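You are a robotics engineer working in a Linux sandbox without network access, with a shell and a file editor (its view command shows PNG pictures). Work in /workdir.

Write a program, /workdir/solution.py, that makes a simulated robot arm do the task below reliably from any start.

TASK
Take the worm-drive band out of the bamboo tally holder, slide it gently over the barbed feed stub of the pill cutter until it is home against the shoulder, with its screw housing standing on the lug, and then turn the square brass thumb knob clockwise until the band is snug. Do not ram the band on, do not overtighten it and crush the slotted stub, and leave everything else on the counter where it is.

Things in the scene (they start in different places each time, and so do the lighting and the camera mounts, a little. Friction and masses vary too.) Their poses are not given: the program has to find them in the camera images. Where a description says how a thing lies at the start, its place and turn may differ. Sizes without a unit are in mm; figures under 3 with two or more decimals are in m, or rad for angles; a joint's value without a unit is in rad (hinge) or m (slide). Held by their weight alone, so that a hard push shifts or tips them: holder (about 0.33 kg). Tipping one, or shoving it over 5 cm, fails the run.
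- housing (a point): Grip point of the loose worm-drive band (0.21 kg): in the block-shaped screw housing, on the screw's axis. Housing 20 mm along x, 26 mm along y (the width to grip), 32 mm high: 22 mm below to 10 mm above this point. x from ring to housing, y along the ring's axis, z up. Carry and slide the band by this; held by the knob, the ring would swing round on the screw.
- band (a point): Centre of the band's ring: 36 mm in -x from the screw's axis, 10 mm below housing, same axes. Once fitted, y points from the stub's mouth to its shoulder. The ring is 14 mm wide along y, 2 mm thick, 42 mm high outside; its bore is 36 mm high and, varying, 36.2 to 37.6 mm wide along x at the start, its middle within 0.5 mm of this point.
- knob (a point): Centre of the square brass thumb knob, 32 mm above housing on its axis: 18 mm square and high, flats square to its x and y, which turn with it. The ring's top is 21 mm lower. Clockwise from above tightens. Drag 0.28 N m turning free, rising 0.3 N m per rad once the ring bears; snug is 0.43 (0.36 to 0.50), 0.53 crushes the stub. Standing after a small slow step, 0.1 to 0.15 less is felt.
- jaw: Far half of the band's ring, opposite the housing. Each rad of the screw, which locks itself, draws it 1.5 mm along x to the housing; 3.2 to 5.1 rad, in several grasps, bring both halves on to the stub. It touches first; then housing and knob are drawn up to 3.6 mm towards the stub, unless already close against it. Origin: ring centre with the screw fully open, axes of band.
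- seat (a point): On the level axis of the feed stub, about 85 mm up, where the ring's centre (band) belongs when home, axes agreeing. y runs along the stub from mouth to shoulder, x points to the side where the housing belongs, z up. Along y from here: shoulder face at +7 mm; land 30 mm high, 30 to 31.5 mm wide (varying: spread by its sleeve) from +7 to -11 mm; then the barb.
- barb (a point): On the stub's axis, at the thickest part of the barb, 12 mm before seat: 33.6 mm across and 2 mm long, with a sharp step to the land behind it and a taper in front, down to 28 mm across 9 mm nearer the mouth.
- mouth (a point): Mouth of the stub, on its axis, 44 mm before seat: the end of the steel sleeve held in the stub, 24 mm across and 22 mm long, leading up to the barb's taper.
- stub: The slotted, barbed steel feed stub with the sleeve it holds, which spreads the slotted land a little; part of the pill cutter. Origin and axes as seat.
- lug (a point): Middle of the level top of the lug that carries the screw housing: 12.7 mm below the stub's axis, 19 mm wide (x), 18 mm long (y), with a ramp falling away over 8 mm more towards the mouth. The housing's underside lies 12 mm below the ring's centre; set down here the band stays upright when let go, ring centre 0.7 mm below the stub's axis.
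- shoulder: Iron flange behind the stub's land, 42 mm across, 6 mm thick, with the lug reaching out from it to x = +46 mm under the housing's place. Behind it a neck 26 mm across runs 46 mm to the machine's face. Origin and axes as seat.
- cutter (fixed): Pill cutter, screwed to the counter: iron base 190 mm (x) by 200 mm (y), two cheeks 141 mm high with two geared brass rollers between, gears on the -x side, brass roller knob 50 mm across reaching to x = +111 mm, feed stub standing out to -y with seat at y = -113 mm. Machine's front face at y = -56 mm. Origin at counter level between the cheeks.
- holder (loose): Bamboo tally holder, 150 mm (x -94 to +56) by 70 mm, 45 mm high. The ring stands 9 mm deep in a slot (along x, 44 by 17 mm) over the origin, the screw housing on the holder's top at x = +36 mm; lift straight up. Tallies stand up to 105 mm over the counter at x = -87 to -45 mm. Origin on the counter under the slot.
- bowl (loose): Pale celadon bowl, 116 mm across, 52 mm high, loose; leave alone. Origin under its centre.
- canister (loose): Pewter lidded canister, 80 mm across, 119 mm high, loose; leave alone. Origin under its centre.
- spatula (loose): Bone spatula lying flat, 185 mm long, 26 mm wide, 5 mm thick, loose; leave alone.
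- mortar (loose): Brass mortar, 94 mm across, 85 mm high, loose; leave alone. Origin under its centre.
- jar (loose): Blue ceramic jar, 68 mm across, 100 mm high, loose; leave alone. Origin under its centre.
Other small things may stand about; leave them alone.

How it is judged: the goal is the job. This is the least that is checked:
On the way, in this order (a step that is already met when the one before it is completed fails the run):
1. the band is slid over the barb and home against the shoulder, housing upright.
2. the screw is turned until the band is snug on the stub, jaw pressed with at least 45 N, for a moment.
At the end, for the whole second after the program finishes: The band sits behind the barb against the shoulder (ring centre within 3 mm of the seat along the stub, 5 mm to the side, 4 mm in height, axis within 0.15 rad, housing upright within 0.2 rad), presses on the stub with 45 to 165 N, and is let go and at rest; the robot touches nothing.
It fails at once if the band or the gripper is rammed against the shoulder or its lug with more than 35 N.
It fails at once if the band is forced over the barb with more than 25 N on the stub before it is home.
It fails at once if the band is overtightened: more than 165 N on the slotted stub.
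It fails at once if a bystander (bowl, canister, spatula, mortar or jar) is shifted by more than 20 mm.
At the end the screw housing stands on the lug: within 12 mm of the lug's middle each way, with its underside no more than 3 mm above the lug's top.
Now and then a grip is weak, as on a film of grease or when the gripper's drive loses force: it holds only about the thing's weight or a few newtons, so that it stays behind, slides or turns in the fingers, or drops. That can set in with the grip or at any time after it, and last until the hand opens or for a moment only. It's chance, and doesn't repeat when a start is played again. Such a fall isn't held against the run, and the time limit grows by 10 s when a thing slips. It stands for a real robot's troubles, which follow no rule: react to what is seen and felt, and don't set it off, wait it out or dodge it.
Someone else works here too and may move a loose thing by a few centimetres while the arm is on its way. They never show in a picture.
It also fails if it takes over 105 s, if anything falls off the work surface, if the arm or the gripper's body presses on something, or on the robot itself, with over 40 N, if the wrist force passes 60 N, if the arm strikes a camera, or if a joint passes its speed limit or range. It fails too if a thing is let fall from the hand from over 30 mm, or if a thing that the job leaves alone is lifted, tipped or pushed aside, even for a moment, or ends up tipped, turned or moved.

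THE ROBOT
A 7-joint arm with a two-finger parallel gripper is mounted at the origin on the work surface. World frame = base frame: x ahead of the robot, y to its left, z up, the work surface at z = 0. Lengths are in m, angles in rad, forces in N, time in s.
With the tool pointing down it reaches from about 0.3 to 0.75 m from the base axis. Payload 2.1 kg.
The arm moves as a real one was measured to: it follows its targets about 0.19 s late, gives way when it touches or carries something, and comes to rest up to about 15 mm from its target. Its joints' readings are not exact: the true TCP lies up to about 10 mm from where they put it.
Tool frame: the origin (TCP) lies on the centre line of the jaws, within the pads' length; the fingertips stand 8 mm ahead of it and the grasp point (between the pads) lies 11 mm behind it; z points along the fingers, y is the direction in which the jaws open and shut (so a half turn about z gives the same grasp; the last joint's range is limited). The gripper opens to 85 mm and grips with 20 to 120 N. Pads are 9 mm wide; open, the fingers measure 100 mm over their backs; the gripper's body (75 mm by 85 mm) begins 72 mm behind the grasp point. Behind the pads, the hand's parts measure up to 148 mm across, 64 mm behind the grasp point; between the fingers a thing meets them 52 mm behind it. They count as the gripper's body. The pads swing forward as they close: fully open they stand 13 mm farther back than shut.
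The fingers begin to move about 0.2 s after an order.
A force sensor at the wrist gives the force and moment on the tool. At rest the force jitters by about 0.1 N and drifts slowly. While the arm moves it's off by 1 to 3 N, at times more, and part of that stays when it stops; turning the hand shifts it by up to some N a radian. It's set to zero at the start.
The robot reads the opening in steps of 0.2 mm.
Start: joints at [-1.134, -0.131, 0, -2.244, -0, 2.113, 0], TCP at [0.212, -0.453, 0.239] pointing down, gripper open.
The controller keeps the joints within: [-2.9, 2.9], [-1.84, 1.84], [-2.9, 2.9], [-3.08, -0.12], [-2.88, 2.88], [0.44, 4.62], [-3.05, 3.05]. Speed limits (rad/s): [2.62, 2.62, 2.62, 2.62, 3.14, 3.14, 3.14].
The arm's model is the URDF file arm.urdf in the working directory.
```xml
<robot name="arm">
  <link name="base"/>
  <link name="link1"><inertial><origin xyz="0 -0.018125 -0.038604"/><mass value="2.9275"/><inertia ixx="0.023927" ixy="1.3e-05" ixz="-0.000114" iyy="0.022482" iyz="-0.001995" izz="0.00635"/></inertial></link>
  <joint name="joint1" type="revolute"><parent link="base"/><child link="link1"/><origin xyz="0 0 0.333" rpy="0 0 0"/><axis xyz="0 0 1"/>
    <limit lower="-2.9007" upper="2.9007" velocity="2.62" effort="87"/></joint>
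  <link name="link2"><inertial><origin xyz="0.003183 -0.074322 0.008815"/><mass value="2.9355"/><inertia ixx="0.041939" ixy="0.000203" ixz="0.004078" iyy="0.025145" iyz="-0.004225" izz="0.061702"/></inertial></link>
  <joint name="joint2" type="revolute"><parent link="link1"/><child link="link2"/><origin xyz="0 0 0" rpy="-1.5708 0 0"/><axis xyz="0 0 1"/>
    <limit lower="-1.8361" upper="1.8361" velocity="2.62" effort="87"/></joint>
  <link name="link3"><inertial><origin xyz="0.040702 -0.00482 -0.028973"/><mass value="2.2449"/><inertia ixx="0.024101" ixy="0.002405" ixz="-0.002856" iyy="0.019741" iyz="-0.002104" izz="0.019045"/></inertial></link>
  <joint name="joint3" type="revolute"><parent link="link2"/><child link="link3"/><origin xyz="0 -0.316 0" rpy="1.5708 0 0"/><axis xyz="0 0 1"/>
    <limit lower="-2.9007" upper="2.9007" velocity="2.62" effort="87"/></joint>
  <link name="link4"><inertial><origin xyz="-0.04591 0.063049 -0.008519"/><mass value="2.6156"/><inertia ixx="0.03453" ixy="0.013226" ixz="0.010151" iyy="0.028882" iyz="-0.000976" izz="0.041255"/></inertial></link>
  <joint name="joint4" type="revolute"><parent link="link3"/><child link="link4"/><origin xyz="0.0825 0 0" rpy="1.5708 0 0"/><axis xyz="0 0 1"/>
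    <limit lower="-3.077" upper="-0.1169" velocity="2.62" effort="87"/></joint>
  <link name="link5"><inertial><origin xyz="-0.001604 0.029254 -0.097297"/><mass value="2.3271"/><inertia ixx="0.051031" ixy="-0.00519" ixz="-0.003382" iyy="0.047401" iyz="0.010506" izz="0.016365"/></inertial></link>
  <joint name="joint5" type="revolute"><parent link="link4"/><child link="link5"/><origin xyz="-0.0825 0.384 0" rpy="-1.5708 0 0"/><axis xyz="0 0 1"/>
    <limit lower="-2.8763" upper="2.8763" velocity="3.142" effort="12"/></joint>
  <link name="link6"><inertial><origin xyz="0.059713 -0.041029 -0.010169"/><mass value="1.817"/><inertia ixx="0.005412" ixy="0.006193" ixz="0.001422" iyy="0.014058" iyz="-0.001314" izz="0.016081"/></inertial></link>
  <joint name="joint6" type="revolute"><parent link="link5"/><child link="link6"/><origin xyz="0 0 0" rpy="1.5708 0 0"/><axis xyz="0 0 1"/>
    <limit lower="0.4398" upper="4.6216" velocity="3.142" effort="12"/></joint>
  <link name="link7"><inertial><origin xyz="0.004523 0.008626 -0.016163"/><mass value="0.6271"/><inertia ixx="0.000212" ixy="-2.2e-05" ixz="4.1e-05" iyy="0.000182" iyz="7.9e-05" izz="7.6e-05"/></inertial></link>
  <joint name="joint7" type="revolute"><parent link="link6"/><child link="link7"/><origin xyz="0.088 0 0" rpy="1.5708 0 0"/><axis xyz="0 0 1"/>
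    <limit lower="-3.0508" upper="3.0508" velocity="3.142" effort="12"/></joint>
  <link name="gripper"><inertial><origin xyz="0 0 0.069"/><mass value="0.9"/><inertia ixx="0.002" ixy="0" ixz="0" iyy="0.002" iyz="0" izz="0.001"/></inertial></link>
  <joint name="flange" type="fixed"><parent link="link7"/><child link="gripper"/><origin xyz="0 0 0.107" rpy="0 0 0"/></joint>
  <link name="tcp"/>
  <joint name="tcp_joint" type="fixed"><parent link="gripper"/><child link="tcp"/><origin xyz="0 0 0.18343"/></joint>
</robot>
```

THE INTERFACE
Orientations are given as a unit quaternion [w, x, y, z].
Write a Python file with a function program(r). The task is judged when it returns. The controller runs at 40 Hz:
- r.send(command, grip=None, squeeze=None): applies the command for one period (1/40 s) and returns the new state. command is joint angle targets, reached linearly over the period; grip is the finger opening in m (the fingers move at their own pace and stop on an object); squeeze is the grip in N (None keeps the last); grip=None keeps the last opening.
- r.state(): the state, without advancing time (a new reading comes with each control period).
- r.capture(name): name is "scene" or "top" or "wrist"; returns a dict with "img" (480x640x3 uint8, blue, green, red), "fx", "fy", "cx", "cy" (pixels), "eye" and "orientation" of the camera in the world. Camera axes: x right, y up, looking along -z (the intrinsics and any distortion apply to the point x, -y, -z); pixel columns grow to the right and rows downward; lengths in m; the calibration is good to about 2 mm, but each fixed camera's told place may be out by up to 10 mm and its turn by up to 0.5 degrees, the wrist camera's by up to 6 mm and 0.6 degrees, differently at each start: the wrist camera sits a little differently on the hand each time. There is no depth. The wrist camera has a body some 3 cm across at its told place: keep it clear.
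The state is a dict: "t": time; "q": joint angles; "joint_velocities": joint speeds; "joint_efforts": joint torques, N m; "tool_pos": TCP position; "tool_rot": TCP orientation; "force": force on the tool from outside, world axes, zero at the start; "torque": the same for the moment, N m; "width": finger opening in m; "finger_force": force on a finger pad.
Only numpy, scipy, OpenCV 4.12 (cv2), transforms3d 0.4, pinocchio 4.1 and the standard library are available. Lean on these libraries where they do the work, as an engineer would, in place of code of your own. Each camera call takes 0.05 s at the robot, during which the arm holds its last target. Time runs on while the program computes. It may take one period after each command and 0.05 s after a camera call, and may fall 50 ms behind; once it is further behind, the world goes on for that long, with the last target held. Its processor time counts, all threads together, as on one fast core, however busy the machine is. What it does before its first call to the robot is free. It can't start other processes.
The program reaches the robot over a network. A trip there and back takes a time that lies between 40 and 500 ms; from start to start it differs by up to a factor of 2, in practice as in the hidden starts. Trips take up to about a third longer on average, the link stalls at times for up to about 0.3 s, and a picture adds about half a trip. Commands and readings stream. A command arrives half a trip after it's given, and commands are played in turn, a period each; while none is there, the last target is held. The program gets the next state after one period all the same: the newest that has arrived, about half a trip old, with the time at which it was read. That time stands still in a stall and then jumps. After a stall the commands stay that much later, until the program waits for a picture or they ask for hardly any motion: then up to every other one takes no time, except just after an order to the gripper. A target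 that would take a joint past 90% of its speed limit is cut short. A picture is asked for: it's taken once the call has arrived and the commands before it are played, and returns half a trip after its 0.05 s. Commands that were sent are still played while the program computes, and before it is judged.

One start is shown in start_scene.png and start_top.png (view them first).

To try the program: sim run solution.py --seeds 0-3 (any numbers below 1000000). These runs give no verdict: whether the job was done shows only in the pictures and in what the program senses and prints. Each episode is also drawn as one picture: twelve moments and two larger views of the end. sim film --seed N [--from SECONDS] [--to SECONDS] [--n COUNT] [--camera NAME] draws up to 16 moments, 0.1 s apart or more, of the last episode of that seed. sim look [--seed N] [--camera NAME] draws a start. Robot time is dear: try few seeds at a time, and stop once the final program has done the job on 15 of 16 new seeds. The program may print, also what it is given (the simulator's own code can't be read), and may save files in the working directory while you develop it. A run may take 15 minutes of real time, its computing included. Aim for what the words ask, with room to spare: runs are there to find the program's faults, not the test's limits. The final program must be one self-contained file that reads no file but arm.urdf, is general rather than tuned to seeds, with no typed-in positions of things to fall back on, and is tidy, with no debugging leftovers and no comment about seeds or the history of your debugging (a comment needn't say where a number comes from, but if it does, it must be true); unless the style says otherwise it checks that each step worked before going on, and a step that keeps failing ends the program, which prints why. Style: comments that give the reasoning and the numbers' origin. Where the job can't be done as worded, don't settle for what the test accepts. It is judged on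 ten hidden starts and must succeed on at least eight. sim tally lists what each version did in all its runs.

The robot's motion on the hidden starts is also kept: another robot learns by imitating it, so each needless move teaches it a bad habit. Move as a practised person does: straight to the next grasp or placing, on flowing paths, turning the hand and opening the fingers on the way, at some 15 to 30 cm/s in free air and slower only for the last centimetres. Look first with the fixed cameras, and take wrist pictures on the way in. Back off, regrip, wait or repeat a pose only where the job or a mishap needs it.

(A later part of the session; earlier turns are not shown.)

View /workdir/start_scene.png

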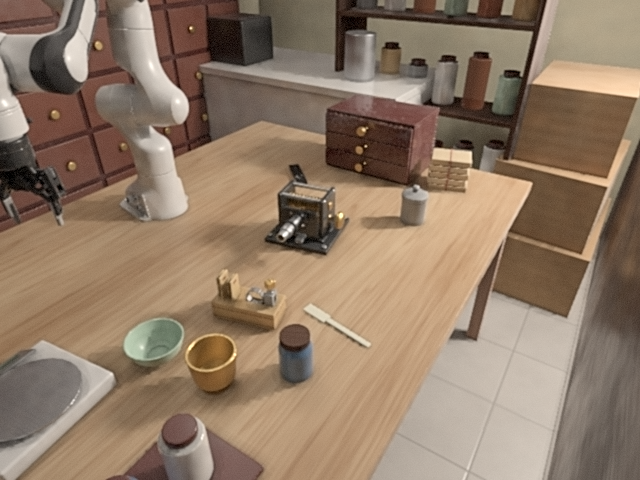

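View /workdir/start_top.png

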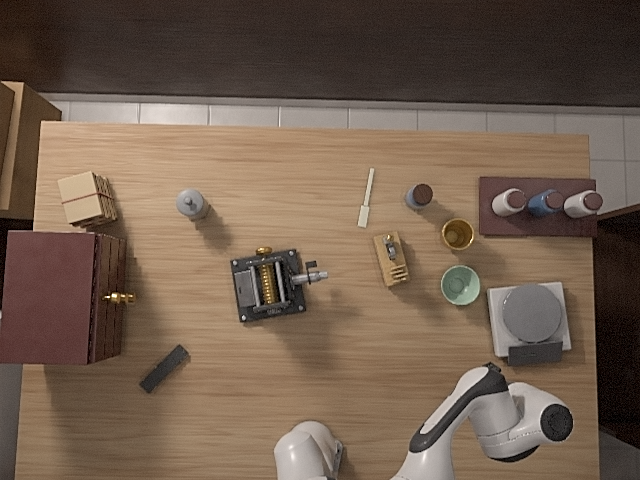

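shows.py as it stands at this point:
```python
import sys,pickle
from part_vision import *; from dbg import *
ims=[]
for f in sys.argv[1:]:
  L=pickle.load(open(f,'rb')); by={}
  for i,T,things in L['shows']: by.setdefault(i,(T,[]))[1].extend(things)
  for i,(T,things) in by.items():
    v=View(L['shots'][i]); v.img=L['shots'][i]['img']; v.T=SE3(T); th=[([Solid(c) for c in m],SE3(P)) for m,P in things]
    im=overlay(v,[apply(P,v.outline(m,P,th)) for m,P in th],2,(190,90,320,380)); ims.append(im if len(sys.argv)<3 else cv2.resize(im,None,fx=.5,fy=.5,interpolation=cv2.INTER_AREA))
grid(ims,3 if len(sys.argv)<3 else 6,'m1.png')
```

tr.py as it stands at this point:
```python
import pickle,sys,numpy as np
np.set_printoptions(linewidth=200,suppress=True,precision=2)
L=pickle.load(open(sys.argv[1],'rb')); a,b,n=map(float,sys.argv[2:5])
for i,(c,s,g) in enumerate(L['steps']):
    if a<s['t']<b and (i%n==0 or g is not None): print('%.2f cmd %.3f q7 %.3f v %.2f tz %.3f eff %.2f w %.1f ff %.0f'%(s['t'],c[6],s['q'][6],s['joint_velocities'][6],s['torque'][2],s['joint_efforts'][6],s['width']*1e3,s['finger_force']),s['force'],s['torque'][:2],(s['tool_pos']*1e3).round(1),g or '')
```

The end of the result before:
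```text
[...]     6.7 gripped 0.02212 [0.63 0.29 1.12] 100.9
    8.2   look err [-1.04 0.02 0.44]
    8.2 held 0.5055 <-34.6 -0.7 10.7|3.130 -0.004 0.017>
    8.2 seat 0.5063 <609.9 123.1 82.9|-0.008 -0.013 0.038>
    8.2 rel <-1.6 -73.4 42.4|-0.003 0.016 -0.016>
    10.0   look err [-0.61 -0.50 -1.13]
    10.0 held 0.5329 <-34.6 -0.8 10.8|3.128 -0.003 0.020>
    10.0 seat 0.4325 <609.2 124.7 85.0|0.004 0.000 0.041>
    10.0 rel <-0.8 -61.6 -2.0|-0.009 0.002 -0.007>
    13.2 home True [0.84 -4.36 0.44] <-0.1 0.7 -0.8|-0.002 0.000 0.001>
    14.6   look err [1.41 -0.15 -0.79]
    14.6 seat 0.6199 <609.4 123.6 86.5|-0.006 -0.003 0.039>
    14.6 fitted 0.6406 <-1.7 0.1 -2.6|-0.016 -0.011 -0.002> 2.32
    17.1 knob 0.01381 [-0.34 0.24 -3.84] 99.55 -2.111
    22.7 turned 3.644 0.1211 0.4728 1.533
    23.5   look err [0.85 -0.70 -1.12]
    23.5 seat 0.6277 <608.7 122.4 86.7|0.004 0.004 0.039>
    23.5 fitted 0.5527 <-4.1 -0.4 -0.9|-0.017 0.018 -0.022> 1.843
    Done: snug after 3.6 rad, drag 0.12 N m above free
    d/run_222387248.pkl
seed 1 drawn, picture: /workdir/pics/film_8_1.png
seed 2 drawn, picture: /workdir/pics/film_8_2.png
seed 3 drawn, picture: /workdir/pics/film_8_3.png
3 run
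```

```bash
cd /workdir; python3 shows.py d/run_222387649.pkl d/run_222397826.pkl d/run_222387248.pkl; python3 tr.py d/run_222397826.pkl 10.3 14.5 5; cat > tq.py <<'E'
import pickle,sys,numpy as np,cv2
from transforms3d.quaternions import quat2mat
im=np.full((300*((len(sys.argv))//2),1800,3),255,np.uint8)
for k,f in enumerate(sys.argv[1:]):
    L=pickle.load(open(f,'rb')); ox,oy=900*(k%2),300*(k//2)
    for v in (0,.1,.2,.28,.36,.43,.5,.53): cv2.line(im,(ox,int(oy+290-v*480)),(ox+890,int(oy+290-v*480)),(210,210,210)); cv2.putText(im,str(v),(ox,int(oy+290-v*480)),0,.4,(0,0,0))
    t0=next(s['t'] for c,s,g in L['steps'] if 0.011<s['width']<.017 and s['finger_force']>50)
    for c,s,g in L['steps']:
        if s['t']>t0-.5:
            x=int(ox+30+(s['t']-t0+.5)*60); tz=-quat2mat(s['tool_rot'])[:,2]@s['torque']
            if x<ox+900: cv2.circle(im,(x,int(oy+290-tz*480)),1,(255,0,0),-1); cv2.circle(im,(x,int(oy+290-s['joint_velocities'][6]*80)),1,(0,0,255),-1); cv2.circle(im,(x,int(oy+150-s['q'][6]*45)),1,(0,160,0),-1)
cv2.imwrite('m2.png',im)
E
python3 tq.py d/run_222387649.pkl d/run_222397826.pkl d/run_222387248.pkl d/run_222142847.pkl
```

View /workdir/m1.png

View /workdir/m2.png

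```text
10.54 cmd 0.151 q7 0.143 v 0.00 tz 0.001 eff 0.40 w 22.1 ff 101 [-0.    0.41 -2.22] [-0.02  0.03] [603.1 -36.7  91.2] 
10.66 cmd 0.125 q7 0.143 v 0.00 tz 0.009 eff 0.41 w 22.1 ff 101 [ 0.1   0.54 -2.22] [-0.02  0.05] [603.1 -36.7  91.2] 
10.79 cmd 0.114 q7 0.143 v -0.00 tz -0.008 eff 0.28 w 22.1 ff 101 [-0.03  0.31 -2.03] [-0.01  0.04] [603.1 -36.6  91.2] 
10.92 cmd 0.136 q7 0.143 v -0.00 tz 0.008 eff -0.30 w 22.1 ff 101 [-0.09  0.19 -1.88] [-0.03  0.01] [602.9 -35.9  90.6] 
11.04 cmd 0.159 q7 0.142 v -0.01 tz -0.004 eff -0.39 w 22.1 ff 101 [ 0.01  0.39 -2.05] [-0.02  0.03] [602.7 -33.8  90.2] 
11.16 cmd 0.165 q7 0.142 v 0.00 tz -0.005 eff 0.13 w 22.1 ff 101 [ 0.05  0.57 -2.03] [-0.03  0.01] [603.4 -30.8  90.3] 
11.28 cmd 0.170 q7 0.144 v 0.05 tz 0.009 eff 0.40 w 22.1 ff 101 [-0.02  0.82 -1.74] [-0.02 -0.  ] [604.1 -27.2  90.4] 
11.42 cmd 0.176 q7 0.151 v 0.05 tz 0.001 eff 0.39 w 22.1 ff 101 [ 0.33  0.56 -1.95] [-0.02  0.01] [604.9 -23.1  90.5] 
11.53 cmd 0.182 q7 0.156 v 0.05 tz -0.007 eff 0.39 w 22.1 ff 101 [ 0.13  0.44 -2.28] [-0.02  0.  ] [605.6 -19.6  90.4] 
11.67 cmd 0.188 q7 0.162 v 0.05 tz 0.017 eff 0.40 w 22.1 ff 101 [ 0.11  0.46 -2.36] [-0.03 -0.  ] [606.4 -15.7  90.4] 
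11.78 cmd 0.194 q7 0.168 v 0.05 tz -0.001 eff 0.39 w 22.1 ff 101 [ 0.15  0.39 -1.81] [-0.02  0.  ] [607.1 -12.3  90.4] 
11.89 cmd 0.200 q7 0.173 v 0.05 tz 0.005 eff 0.40 w 22.1 ff 101 [ 0.01  0.22 -2.12] [-0.03 -0.01] [607.7  -9.1  90.4] 
12.04 cmd 0.206 q7 0.180 v 0.05 tz -0.001 eff 0.40 w 22.1 ff 101 [ 0.1   0.38 -2.25] [-0.01 -0.01] [608.6  -4.7  90.4] 
12.16 cmd 0.212 q7 0.186 v 0.05 tz -0.003 eff 0.40 w 22.1 ff 101 [ 0.06  0.73 -2.33] [-0.02  0.  ] [609.3  -1.3  90.4] 
12.28 cmd 0.218 q7 0.192 v 0.05 tz 0.022 eff 0.38 w 22.1 ff 102 [-0.51 -3.69 -1.22] [-1.55  0.22] [610.1   2.4  90.4] 
12.42 cmd 0.223 q7 0.195 v 0.02 tz 0.002 eff 0.39 w 22.1 ff 102 [-0.55 -2.94 -1.7 ] [-1.06  0.21] [610.1   2.4  90.4] 
12.53 cmd 0.229 q7 0.197 v 0.02 tz 0.017 eff 0.38 w 22.1 ff 102 [-0.92 -4.53 -1.81] [-1.48  0.29] [610.1   2.6  90.4] 
12.66 cmd 0.232 q7 0.200 v 0.02 tz 0.024 eff 0.38 w 22.1 ff 102 [-1.26 -6.04 -1.42] [-1.95  0.39] [610.1   2.7  90.4] 
12.78 cmd 0.234 q7 0.203 v 0.02 tz 0.037 eff 0.37 w 22.1 ff 102 [-1.56 -7.37 -1.33] [-2.41  0.49] [610.2   2.9  90.5] 
12.92 cmd 0.233 q7 0.206 v 0.02 tz 0.052 eff 0.37 w 22.1 ff 102 [-2.02 -8.24 -1.21] [-2.65  0.55] [610.2   3.1  90.5] 
13.04 cmd 0.234 q7 0.207 v 0.01 tz 0.055 eff 0.36 w 22.1 ff 102 [-1.94 -8.66 -1.24] [-2.78  0.58] [610.2   3.1  90.5] 
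13.14 cmd 0.199 q7 0.208 v 0.00 tz 0.053 eff 0.37 w 22.1 ff 102 [-1.91 -8.74 -1.2 ] [-2.79  0.58] [610.2   3.2  90.5] 
13.29 cmd 0.178 q7 0.209 v 0.00 tz 0.046 eff 0.37 w 22.1 ff 102 [-1.98 -8.79 -1.1 ] [-2.82  0.58] [610.2   3.2  90.6] 
13.38 cmd 0.169 q7 0.209 v -0.00 tz -0.002 eff -0.11 w 22.1 ff 101 [-0.19 -0.34 -1.85] [-0.11  0.03] [610.3   2.1  90.6] 
13.53 cmd 0.160 q7 0.208 v -0.01 tz 0.004 eff -0.41 w 22.1 ff 101 [-0.    0.58 -1.86] [ 0.01 -0.02] [610.2   1.9  90.5] 
13.67 cmd 0.151 q7 0.204 v -0.05 tz -0.005 eff -0.41 w 22.1 ff 101 [ 0.24  0.69 -2.1 ] [ 0.02 -0.04] [609.7  -0.6  90. ] 
13.79 cmd 0.142 q7 0.196 v -0.07 tz 0.005 eff -0.40 w 22.1 ff 101 [ 0.13  0.34 -2.17] [ 0.02 -0.03] [609.1  -5.2  89.2] 
13.91 cmd 0.134 q7 0.188 v -0.08 tz 0.000 eff -0.40 w 22.1 ff 101 [ 0.05  0.74 -2.11] [-0.   -0.03] [608.1 -10.6  88.9] 
14.04 cmd 0.128 q7 0.177 v -0.08 tz -0.009 eff -0.40 w 22.1 ff 101 [ 0.    0.65 -2.18] [-0.02 -0.02] [606.9 -17.1  88.9] 
14.17 cmd 0.124 q7 0.168 v -0.07 tz 0.001 eff -0.39 w 22.1 ff 101 [ 0.7   0.43 -1.78] [-0.01 -0.02] [605.6 -22.9  89.1] 
14.29 cmd 0.123 q7 0.159 v -0.06 tz -0.001 eff -0.39 w 22.1 ff 101 [ 0.12  0.67 -2.54] [-0.03 -0.01] [604.5 -27.9  89.2] 
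14.42 cmd 0.123 q7 0.153 v -0.04 tz -0.007 eff -0.39 w 22.1 ff 101 [ 0.28  0.43 -2.24] [-0.04 -0.01] [603.7 -31.6  89.3]
```

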